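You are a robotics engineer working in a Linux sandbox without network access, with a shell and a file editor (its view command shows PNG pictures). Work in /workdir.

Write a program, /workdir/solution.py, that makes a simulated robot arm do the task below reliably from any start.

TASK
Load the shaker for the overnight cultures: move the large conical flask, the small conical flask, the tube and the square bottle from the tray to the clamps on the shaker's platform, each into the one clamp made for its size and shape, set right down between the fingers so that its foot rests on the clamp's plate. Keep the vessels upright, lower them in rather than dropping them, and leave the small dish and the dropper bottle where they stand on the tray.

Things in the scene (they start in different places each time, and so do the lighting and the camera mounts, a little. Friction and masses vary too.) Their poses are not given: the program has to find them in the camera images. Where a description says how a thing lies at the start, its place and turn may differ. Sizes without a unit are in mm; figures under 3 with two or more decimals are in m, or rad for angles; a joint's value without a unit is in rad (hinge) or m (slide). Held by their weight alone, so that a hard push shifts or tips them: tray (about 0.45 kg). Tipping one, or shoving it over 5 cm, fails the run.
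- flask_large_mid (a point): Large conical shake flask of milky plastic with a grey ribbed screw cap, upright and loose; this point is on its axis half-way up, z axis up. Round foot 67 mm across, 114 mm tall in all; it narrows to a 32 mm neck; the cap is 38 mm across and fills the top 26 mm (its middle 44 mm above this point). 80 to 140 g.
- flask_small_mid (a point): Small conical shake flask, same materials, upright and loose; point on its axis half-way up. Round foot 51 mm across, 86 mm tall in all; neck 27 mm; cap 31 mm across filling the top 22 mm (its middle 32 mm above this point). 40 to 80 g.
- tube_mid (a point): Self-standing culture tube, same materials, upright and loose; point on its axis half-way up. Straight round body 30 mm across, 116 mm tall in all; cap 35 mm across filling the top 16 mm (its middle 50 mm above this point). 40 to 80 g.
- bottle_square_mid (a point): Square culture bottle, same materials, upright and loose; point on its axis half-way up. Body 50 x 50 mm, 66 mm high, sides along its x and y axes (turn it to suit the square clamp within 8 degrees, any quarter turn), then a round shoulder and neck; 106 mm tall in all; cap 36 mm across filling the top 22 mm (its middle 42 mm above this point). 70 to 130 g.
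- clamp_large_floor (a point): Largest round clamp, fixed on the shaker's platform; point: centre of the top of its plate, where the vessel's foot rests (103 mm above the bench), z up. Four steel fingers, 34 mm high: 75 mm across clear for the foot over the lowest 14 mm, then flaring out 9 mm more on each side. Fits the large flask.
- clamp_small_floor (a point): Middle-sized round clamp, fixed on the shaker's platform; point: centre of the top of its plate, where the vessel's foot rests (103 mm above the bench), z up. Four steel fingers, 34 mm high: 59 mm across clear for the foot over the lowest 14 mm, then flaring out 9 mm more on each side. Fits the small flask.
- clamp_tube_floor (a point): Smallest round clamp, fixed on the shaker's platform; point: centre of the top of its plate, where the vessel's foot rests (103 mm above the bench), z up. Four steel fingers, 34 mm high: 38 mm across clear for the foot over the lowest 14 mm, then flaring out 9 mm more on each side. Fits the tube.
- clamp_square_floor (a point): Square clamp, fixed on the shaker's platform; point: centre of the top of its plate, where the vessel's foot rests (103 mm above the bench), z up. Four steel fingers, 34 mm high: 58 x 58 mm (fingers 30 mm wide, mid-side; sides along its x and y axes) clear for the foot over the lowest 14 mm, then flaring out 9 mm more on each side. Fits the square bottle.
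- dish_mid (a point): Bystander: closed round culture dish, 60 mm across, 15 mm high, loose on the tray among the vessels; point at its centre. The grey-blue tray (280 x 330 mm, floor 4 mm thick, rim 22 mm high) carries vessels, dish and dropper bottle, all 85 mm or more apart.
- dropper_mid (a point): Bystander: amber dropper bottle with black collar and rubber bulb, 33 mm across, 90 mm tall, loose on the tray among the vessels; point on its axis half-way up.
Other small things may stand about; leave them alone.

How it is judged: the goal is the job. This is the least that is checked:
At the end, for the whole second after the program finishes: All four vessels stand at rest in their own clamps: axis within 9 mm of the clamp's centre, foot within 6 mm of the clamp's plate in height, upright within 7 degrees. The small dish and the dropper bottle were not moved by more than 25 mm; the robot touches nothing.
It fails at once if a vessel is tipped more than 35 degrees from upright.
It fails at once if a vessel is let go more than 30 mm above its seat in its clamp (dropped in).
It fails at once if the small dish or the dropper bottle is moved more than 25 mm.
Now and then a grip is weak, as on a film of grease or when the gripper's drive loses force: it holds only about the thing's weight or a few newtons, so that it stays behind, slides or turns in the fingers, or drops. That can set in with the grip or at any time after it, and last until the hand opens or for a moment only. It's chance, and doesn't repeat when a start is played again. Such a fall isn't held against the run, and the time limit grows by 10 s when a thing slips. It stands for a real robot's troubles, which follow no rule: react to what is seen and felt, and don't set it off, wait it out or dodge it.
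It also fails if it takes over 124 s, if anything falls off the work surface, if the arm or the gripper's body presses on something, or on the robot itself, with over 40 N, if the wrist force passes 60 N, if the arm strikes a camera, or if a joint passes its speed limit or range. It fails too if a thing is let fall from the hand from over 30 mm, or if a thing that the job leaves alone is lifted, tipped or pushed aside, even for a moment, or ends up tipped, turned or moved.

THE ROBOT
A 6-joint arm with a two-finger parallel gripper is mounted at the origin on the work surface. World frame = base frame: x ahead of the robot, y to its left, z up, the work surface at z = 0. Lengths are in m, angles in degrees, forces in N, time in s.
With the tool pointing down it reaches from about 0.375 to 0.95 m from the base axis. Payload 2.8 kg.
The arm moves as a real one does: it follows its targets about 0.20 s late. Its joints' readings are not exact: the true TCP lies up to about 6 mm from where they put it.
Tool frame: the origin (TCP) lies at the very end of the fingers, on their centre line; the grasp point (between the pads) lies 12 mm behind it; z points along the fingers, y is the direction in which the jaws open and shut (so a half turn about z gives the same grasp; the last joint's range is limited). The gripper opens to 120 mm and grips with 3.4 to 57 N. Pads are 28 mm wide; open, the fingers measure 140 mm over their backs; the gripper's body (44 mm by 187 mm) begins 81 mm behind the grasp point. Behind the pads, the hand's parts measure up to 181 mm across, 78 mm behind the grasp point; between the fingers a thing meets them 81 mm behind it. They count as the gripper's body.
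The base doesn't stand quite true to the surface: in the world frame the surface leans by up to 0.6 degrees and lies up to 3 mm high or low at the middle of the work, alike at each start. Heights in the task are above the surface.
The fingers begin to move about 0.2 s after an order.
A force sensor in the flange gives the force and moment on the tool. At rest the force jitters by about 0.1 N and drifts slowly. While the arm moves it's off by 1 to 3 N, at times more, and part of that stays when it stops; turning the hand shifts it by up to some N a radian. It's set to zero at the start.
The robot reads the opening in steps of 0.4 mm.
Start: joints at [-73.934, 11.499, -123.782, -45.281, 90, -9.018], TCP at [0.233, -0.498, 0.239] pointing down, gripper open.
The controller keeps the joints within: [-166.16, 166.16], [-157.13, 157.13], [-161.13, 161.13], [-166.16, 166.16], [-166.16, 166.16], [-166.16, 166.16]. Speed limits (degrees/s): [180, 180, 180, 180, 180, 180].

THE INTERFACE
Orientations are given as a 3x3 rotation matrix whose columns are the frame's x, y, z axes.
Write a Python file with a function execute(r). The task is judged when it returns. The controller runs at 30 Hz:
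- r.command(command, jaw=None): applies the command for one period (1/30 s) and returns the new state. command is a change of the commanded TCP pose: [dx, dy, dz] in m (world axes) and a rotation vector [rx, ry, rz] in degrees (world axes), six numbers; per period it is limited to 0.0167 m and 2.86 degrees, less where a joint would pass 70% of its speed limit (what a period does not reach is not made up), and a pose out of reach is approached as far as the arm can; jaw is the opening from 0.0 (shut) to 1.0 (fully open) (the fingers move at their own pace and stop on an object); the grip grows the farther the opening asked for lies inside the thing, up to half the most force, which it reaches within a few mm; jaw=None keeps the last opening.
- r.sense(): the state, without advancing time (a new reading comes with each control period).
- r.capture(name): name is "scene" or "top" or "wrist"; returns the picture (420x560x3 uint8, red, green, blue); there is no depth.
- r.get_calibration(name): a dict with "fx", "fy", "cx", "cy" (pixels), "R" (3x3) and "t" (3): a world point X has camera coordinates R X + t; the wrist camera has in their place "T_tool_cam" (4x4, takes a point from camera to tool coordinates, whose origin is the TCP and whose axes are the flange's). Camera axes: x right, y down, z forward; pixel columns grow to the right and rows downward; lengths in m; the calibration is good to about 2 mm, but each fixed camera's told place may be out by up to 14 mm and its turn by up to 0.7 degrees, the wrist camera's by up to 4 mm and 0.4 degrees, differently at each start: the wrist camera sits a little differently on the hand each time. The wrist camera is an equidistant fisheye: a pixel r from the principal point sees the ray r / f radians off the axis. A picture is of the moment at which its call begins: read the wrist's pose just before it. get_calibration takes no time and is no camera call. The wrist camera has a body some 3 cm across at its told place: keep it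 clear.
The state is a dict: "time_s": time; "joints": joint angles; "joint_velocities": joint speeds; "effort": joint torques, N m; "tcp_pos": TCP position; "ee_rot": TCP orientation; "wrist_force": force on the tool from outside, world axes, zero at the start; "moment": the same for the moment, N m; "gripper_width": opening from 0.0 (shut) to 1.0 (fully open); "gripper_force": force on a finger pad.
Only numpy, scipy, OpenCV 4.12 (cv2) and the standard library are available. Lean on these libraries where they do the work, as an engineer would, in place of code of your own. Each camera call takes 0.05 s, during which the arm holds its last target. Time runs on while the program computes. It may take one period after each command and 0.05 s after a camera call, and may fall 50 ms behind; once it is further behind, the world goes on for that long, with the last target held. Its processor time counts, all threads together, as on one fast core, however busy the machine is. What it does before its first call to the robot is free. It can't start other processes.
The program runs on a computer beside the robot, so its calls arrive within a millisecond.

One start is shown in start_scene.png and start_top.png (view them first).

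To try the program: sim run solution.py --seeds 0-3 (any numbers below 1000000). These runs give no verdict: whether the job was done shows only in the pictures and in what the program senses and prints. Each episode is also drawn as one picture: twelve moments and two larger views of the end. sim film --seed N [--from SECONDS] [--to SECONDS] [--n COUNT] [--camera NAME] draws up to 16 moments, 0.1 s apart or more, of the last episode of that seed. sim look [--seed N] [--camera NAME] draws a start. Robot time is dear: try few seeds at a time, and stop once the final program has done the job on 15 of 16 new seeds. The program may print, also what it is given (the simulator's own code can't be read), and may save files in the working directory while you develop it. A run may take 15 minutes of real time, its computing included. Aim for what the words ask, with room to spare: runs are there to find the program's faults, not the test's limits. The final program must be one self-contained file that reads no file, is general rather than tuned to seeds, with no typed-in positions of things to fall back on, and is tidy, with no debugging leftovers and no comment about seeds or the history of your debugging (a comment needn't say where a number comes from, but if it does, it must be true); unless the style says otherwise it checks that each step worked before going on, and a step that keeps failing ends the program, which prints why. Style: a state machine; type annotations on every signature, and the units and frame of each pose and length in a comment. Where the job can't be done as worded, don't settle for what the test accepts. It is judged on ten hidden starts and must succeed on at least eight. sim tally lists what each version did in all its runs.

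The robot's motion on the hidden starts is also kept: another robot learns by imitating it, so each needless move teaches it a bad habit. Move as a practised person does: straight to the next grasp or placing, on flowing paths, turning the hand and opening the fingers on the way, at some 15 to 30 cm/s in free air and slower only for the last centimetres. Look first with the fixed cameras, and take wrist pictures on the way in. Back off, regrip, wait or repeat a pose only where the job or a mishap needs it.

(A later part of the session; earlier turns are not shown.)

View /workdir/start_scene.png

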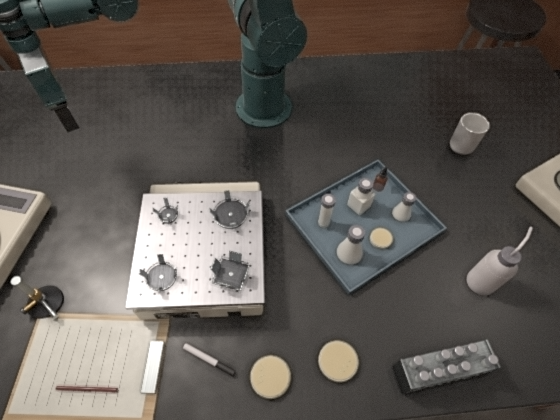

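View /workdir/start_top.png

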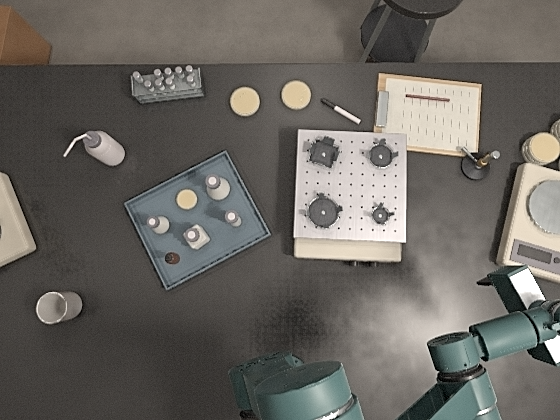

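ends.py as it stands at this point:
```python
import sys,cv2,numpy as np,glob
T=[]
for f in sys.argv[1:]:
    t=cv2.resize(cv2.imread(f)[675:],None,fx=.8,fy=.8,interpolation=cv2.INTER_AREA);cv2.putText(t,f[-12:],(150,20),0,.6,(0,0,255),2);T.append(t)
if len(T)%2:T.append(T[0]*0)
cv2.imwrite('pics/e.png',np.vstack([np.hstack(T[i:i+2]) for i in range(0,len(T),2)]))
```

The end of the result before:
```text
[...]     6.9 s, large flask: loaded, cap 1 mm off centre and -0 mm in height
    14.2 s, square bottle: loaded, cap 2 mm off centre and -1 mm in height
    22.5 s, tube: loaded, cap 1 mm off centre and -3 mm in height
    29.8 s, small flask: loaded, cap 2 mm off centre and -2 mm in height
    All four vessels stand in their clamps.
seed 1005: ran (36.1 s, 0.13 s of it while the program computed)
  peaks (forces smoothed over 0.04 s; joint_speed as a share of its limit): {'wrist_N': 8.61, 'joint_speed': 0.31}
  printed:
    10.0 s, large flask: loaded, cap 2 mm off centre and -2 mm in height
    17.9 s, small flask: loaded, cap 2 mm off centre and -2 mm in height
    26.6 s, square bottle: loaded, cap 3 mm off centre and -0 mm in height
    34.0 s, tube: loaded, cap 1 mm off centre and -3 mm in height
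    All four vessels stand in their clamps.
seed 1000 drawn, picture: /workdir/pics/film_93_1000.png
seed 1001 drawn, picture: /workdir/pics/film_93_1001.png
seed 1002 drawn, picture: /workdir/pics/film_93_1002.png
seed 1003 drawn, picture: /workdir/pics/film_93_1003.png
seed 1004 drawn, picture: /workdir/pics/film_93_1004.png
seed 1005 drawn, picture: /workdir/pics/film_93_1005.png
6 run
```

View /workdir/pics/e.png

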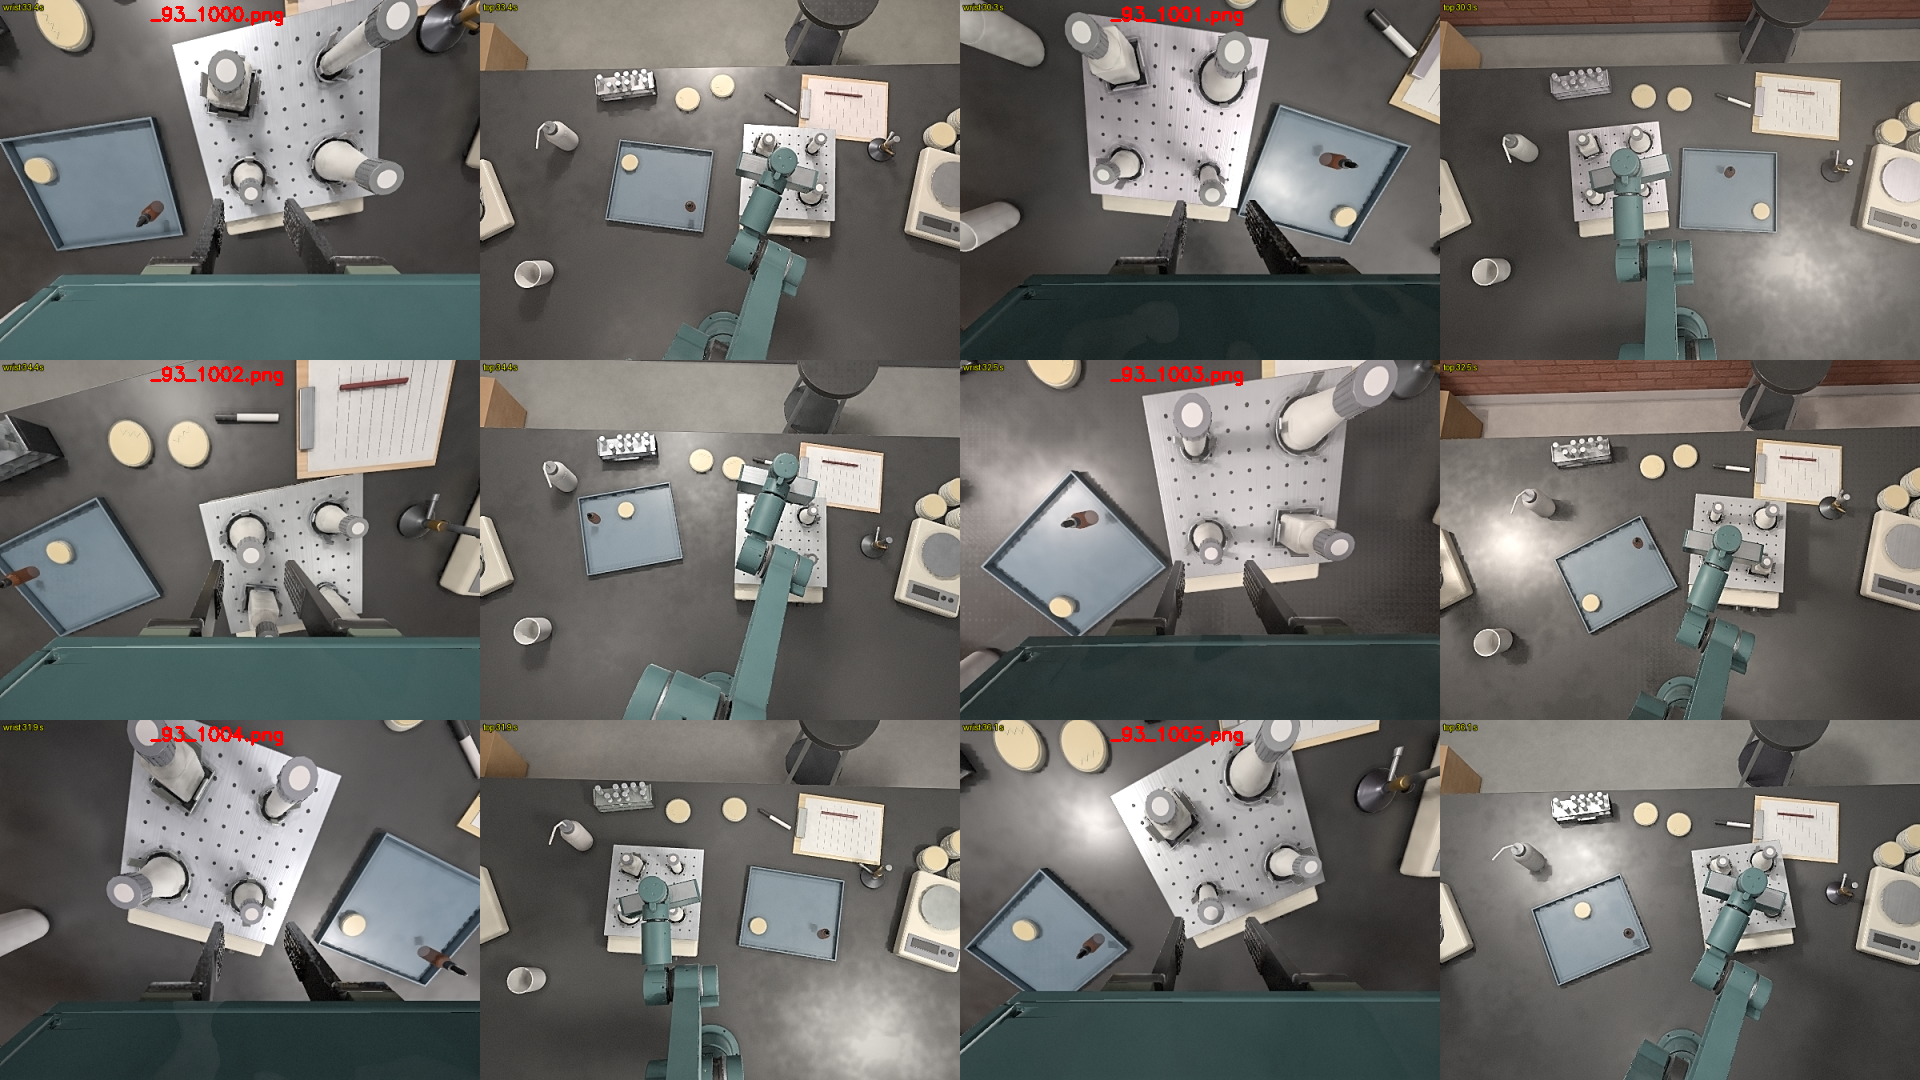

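```bash
cd /workdir; sim film --seed 1001 --from 22.5 --to 24.7 --n 12 --camera wrist | tee g.txt; cp $(grep -o '/workdir/pics/.*png' g.txt) pics/z.png; sim run solution.py --seeds 1006-1010 | tee f2.txt | grep -v drawn; python3 ends.py $(grep -o '/workdir/pics/film.*png' f2.txt)
```

View /workdir/pics/z.png

View /workdir/pics/e.png

```text
picture: /workdir/pics/part_0_1001.png
seed 1006: ran (31.59 s, 0.16 s of it while the program computed)
  peaks (forces smoothed over 0.04 s; joint_speed as a share of its limit): {'wrist_N': 8.23, 'joint_speed': 0.25}
  printed:
    8.6 s, small flask: loaded, cap 2 mm off centre and +0 mm in height
    16.5 s, tube: loaded, cap 2 mm off centre and +0 mm in height
    22.6 s, large flask: loaded, cap 1 mm off centre and +1 mm in height
    29.5 s, square bottle: loaded, cap 1 mm off centre and -4 mm in height
    All four vessels stand in their clamps.
seed 1007: ran (33.78 s, 0.15 s of it while the program computed)
  peaks (forces smoothed over 0.04 s; joint_speed as a share of its limit): {'wrist_N': 7.47, 'joint_speed': 0.35}
  printed:
    8.9 s, square bottle: loaded, cap 2 mm off centre and +0 mm in height
    12.4 s, small flask: the grip gave way as it was lifted
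    17.5 s, small flask: loaded, cap 2 mm off centre and -0 mm in height
    24.3 s, large flask: loaded, cap 2 mm off centre and +1 mm in height
    31.7 s, tube: loaded, cap 3 mm off centre and -0 mm in height
    All four vessels stand in their clamps.
seed 1008: ran (32.99 s, 0.16 s of it while the program computed)
  peaks (forces smoothed over 0.04 s; joint_speed as a share of its limit): {'wrist_N': 7.71, 'joint_speed': 0.27}
  printed:
    8.4 s, tube: loaded, cap 3 mm off centre and +0 mm in height
    16.2 s, small flask: loaded, cap 2 mm off centre and +1 mm in height
    23.5 s, large flask: loaded, cap 3 mm off centre and +1 mm in height
    30.9 s, square bottle: loaded, cap 2 mm off centre and +0 mm in height
    All four vessels stand in their clamps.
seed 1009: ran (33.64 s, 0.16 s of it while the program computed)
  peaks (forces smoothed over 0.04 s; joint_speed as a share of its limit): {'wrist_N': 7.94, 'joint_speed': 0.26}
  printed:
    8.6 s, small flask: loaded, cap 3 mm off centre and +0 mm in height
    16.7 s, large flask: loaded, cap 2 mm off centre and -0 mm in height
    23.7 s, square bottle: loaded, cap 3 mm off centre and -0 mm in height
    27.2 s, tube: the grip gave way as it was lifted
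    31.5 s, tube: loaded, cap 3 mm off centre and -2 mm in height
    All four vessels stand in their clamps.
seed 1010: ran (30.36 s, 0.14 s of it while the program computed)
  peaks (forces smoothed over 0.04 s; joint_speed as a share of its limit): {'wrist_N': 6.74, 'joint_speed': 0.34}
  printed:
    8.3 s, small flask: loaded, cap 2 mm off centre and -3 mm in height
    15.9 s, tube: loaded, cap 1 mm off centre and -4 mm in height
    22.6 s, square bottle: loaded, cap 2 mm off centre and -3 mm in height
    28.3 s, large flask: loaded, cap 1 mm off centre and -4 mm in height
    All four vessels stand in their clamps.
5 run
```

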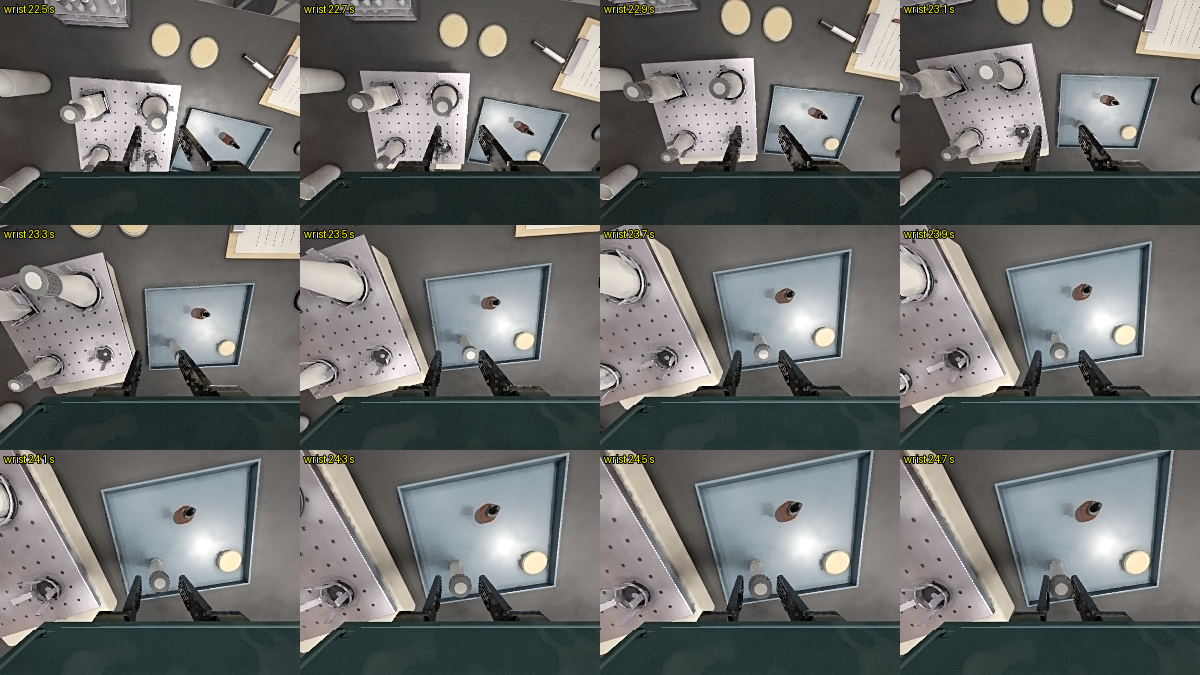

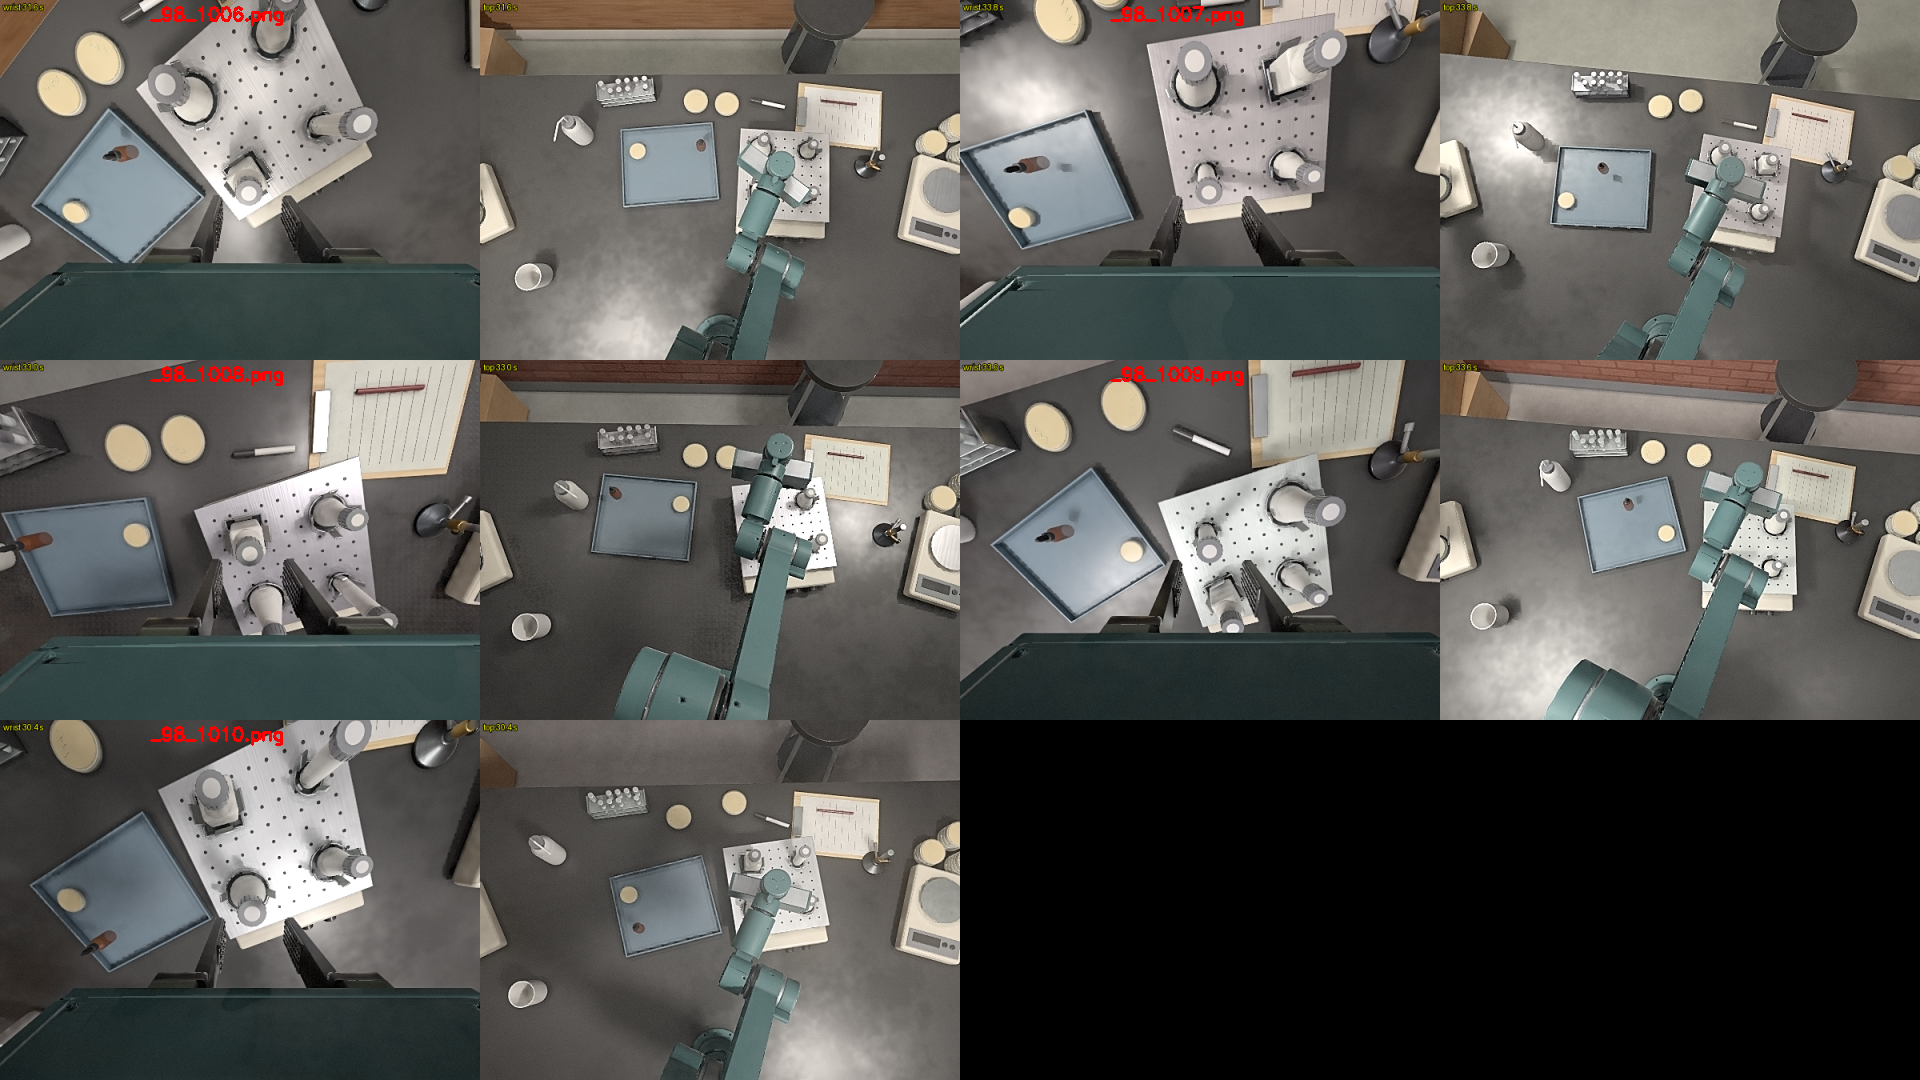

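```bash
cd /workdir; sim run solution.py --seeds 1011-1015 | tee f3.txt | grep -v drawn; python3 ends.py $(grep -o '/workdir/pics/film.*png' f3.txt); sim tally solution.py | tail -8; grep -niE 'seed|debug|open\(|pickle' solution.py
```

View /workdir/pics/e.png

```text
seed 1011: ran (32.25 s, 0.18 s of it while the program computed)
  peaks (forces smoothed over 0.04 s; joint_speed as a share of its limit): {'wrist_N': 7.28, 'joint_speed': 0.31}
  printed:
    8.0 s, small flask: loaded, cap 2 mm off centre and -2 mm in height
    15.3 s, square bottle: loaded, cap 3 mm off centre and +0 mm in height
    23.1 s, tube: loaded, cap 2 mm off centre and -2 mm in height
    30.1 s, large flask: loaded, cap 2 mm off centre and +0 mm in height
    All four vessels stand in their clamps.
seed 1012: ran (31.63 s, 0.13 s of it while the program computed)
  peaks (forces smoothed over 0.04 s; joint_speed as a share of its limit): {'wrist_N': 7.01, 'joint_speed': 0.35}
  printed:
    7.5 s, small flask: loaded, cap 2 mm off centre and -1 mm in height
    15.2 s, large flask: loaded, cap 3 mm off centre and -0 mm in height
    23.4 s, tube: loaded, cap 8 mm off centre and -2 mm in height
    25.1 s, square bottle: its cap was not seen on the way in
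    29.5 s, square bottle: loaded, cap 1 mm off centre and -1 mm in height
    All four vessels stand in their clamps.
seed 1013: ran (32.17 s, 0.14 s of it while the program computed)
  peaks (forces smoothed over 0.04 s; joint_speed as a share of its limit): {'wrist_N': 8.28, 'joint_speed': 0.37}
  printed:
    8.1 s, small flask: loaded, cap 2 mm off centre and -1 mm in height
    16.2 s, tube: loaded, cap 1 mm off centre and -3 mm in height
    22.7 s, large flask: loaded, cap 2 mm off centre and +0 mm in height
    30.1 s, square bottle: loaded, cap 2 mm off centre and -1 mm in height
    All four vessels stand in their clamps.
seed 1014: ran (33.07 s, 0.13 s of it while the program computed)
  peaks (forces smoothed over 0.04 s; joint_speed as a share of its limit): {'wrist_N': 8.68, 'joint_speed': 0.27}
  printed:
    8.3 s, square bottle: loaded, cap 2 mm off centre and -0 mm in height
    15.0 s, large flask: loaded, cap 2 mm off centre and -1 mm in height
    19.6 s, small flask: the grip gave way as it was lifted
    23.0 s, small flask: loaded, cap 3 mm off centre and -1 mm in height
    26.0 s, tube: the grip gave way as it was lifted
    31.0 s, tube: loaded, cap 2 mm off centre and -3 mm in height
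    All four vessels stand in their clamps.
seed 1015: ran (31.77 s, 0.16 s of it while the program computed)
  peaks (forces smoothed over 0.04 s; joint_speed as a share of its limit): {'wrist_N': 8.14, 'joint_speed': 0.26}
  printed:
    8.3 s, square bottle: loaded, cap 3 mm off centre and -1 mm in height
    16.6 s, tube: loaded, cap 2 mm off centre and -2 mm in height
    23.9 s, small flask: loaded, cap 2 mm off centre and -4 mm in height
    29.7 s, large flask: loaded, cap 2 mm off centre and -1 mm in height
    All four vessels stand in their clamps.
5 run
version 5, dev.py: 4 runs, on seeds 0-3; peak wrist force 12 N, highest fall 0 mm, largest shift of a thing to be left alone 0 mm
version 6, dev.py: 6 runs, on seeds 0,2-6; peak wrist force 8 N, highest fall 0 mm, largest shift of a thing to be left alone 0 mm
version 7, dev.py: 4 runs, on seeds 39,42,44,55; peak wrist force 9 N, highest fall 0 mm, largest shift of a thing to be left alone 0 mm
version 8, dev.py: 1 runs, on seeds 44; peak wrist force 2 N, highest fall 0 mm, largest shift of a thing to be left alone 0 mm
version 9, dev.py: 2 runs, on seeds 7-8; peak wrist force 2 N, highest fall 0 mm, largest shift of a thing to be left alone 0 mm
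version 10, dev.py: 1 runs, on seeds 44; peak wrist force 8 N, highest fall 0 mm, largest shift of a thing to be left alone 0 mm
version 11, dev.py: 2 runs, on seeds 7-8; peak wrist force 31 N, highest fall 0 mm, largest shift of a thing to be left alone 0 mm
version 12, solution.py as it stands: 16 runs, on seeds 1000-1015; peak wrist force 9 N, highest fall 0 mm, largest shift of a thing to be left alone 0 mm
```

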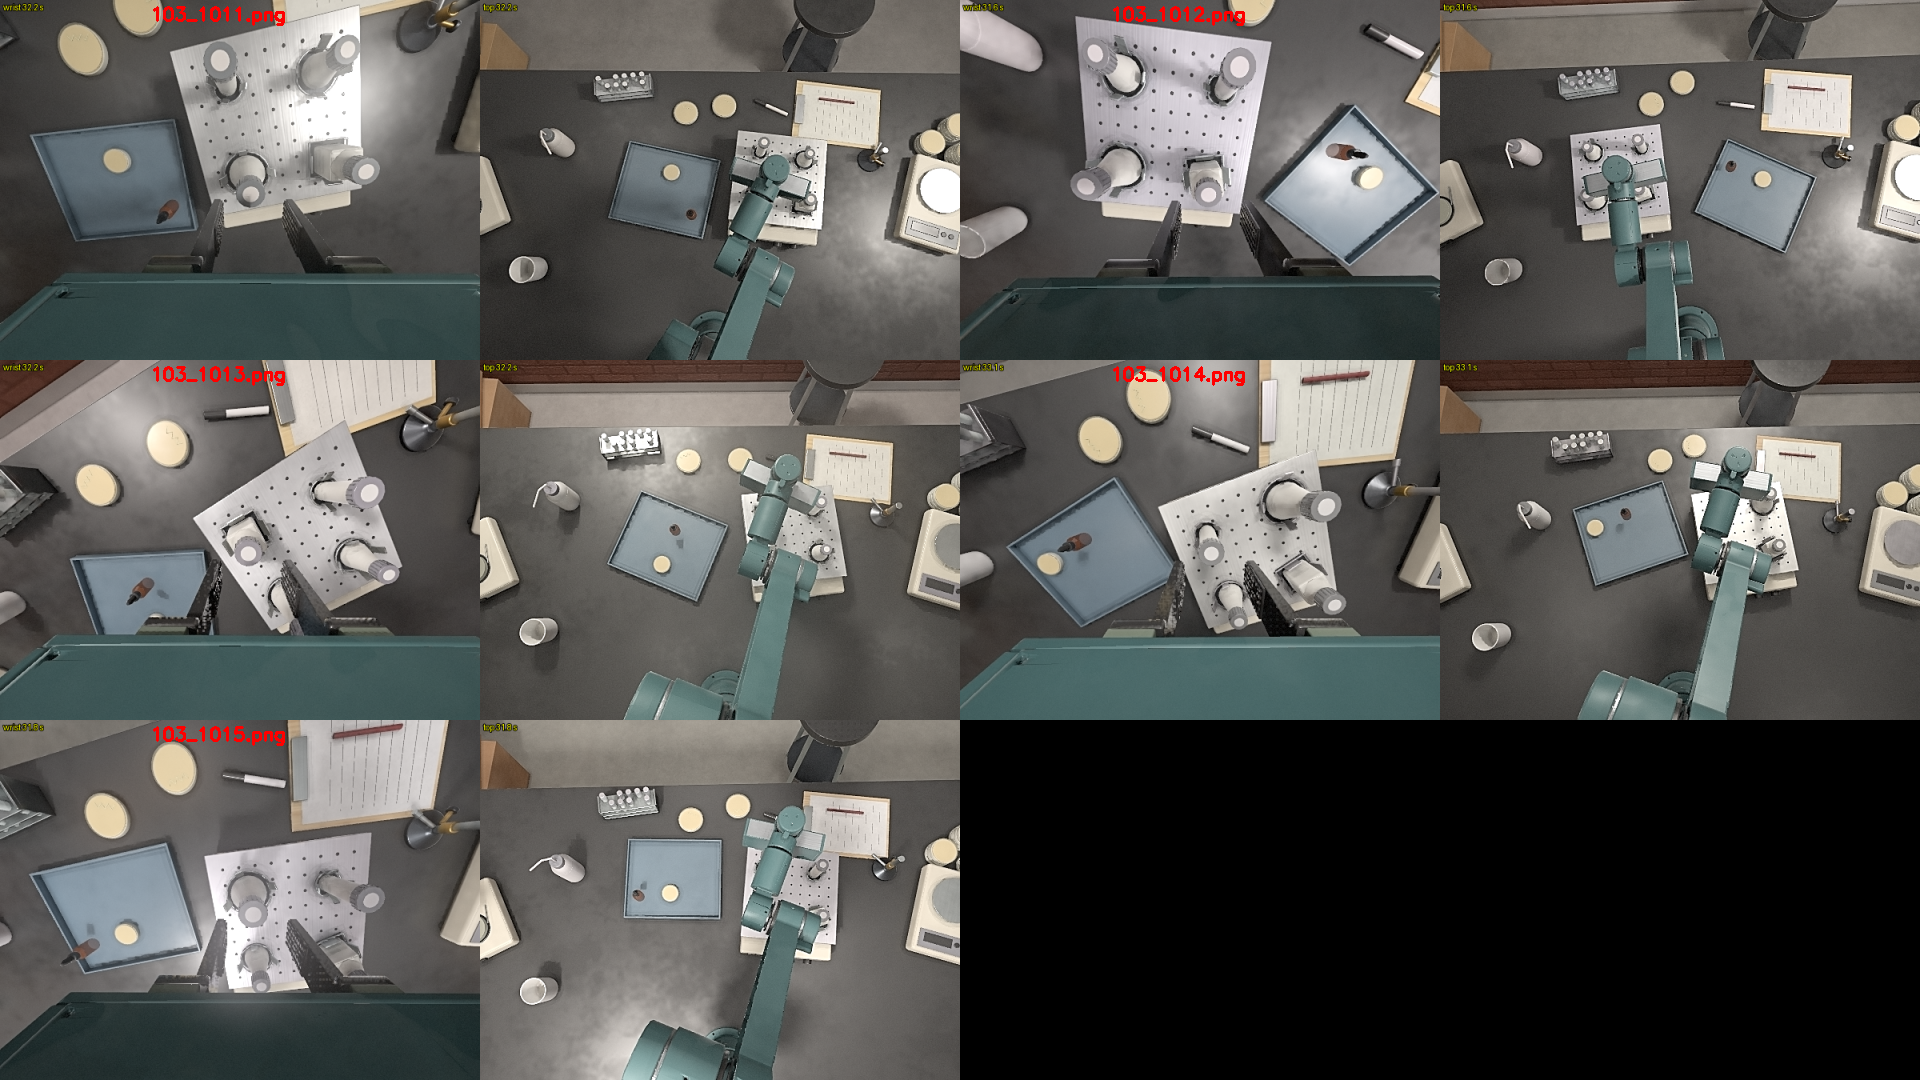

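```bash
cd /workdir; sim film --seed 1012 --from 21.6 --to 24.0 --n 16 --camera wrist > g.txt; python3 - <<'E'
import cv2,re,numpy as np
a=cv2.imread(re.search(r'/workdir\S+png',open('g.txt').read())[0]);b=cv2.imread('pics/film_103_1012.png')[675:975,100:500]
cv2.imwrite('pics/z.png',np.vstack([a,cv2.resize(b,(a.shape[1],900),interpolation=cv2.INTER_CUBIC)]))
E
```

View /workdir/pics/z.png

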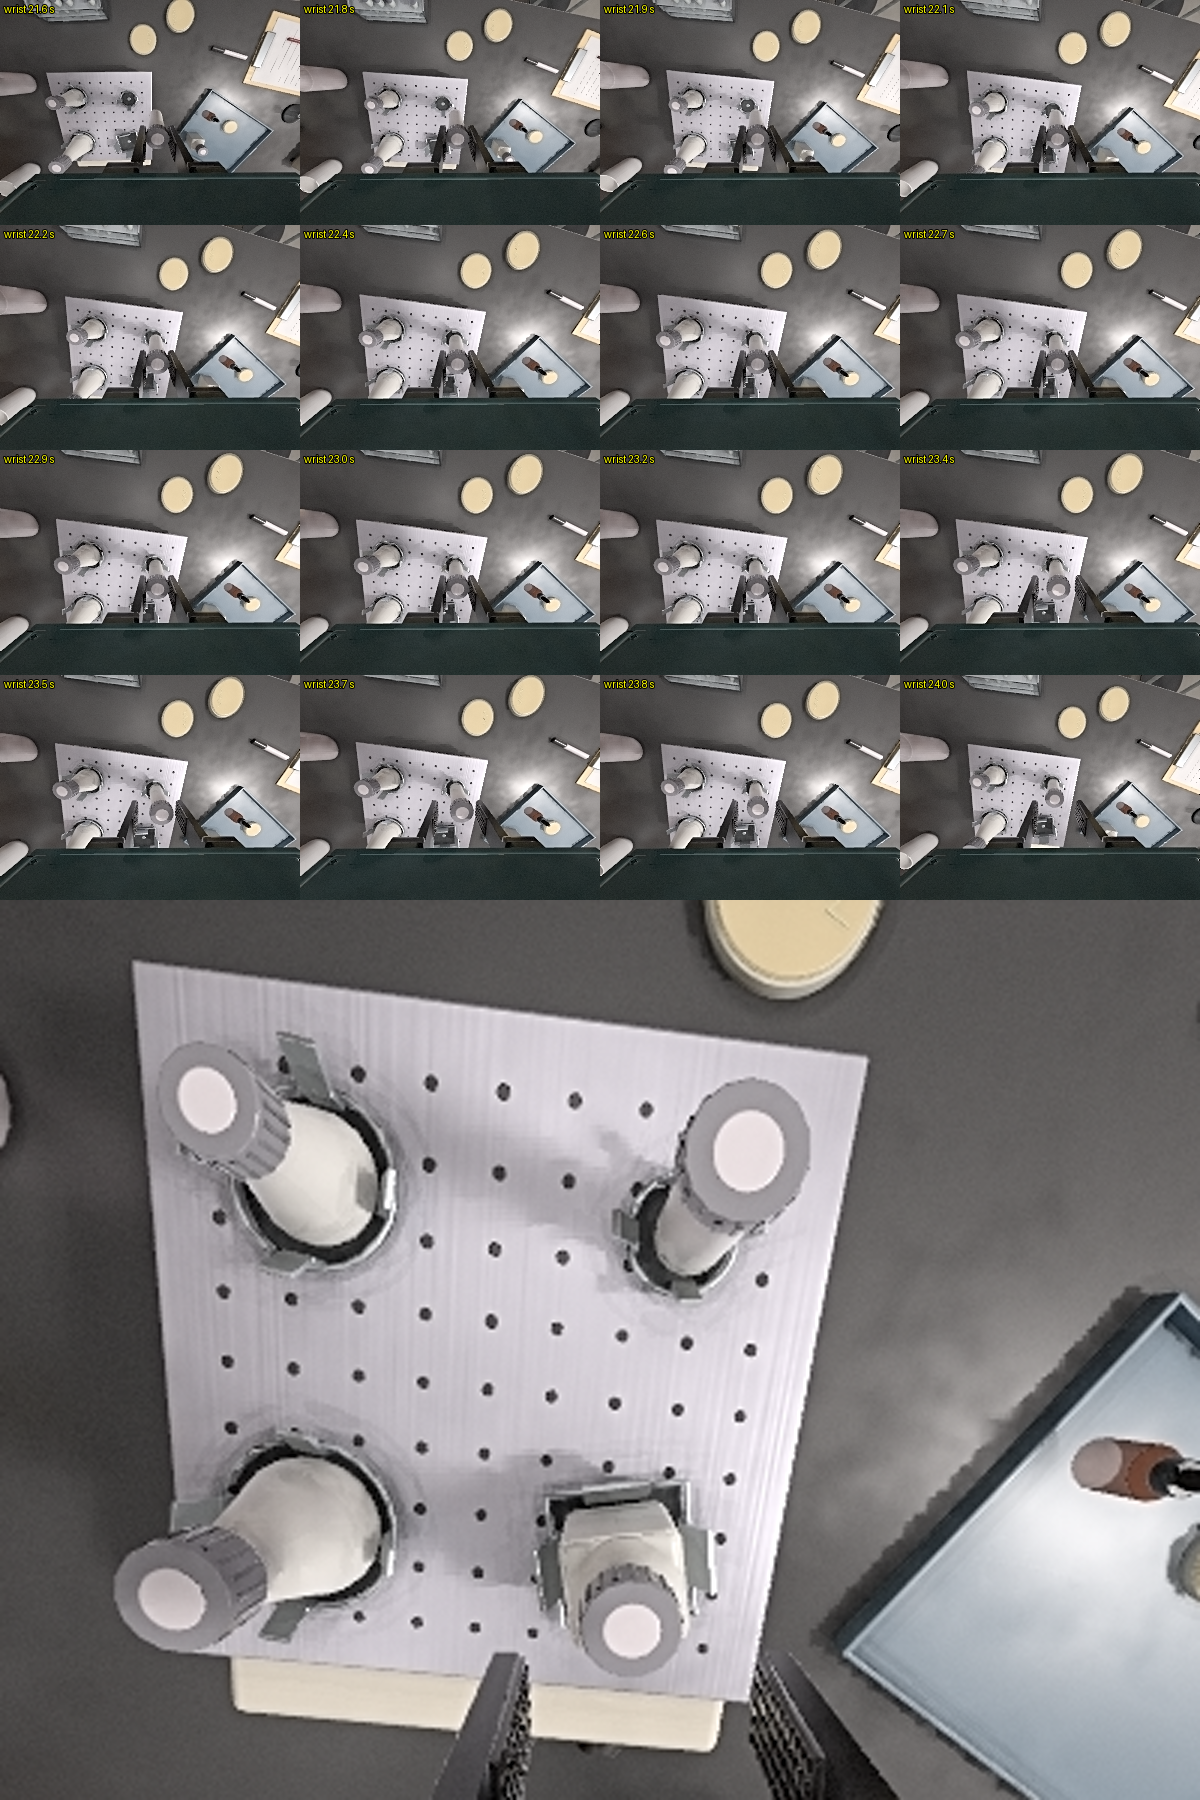

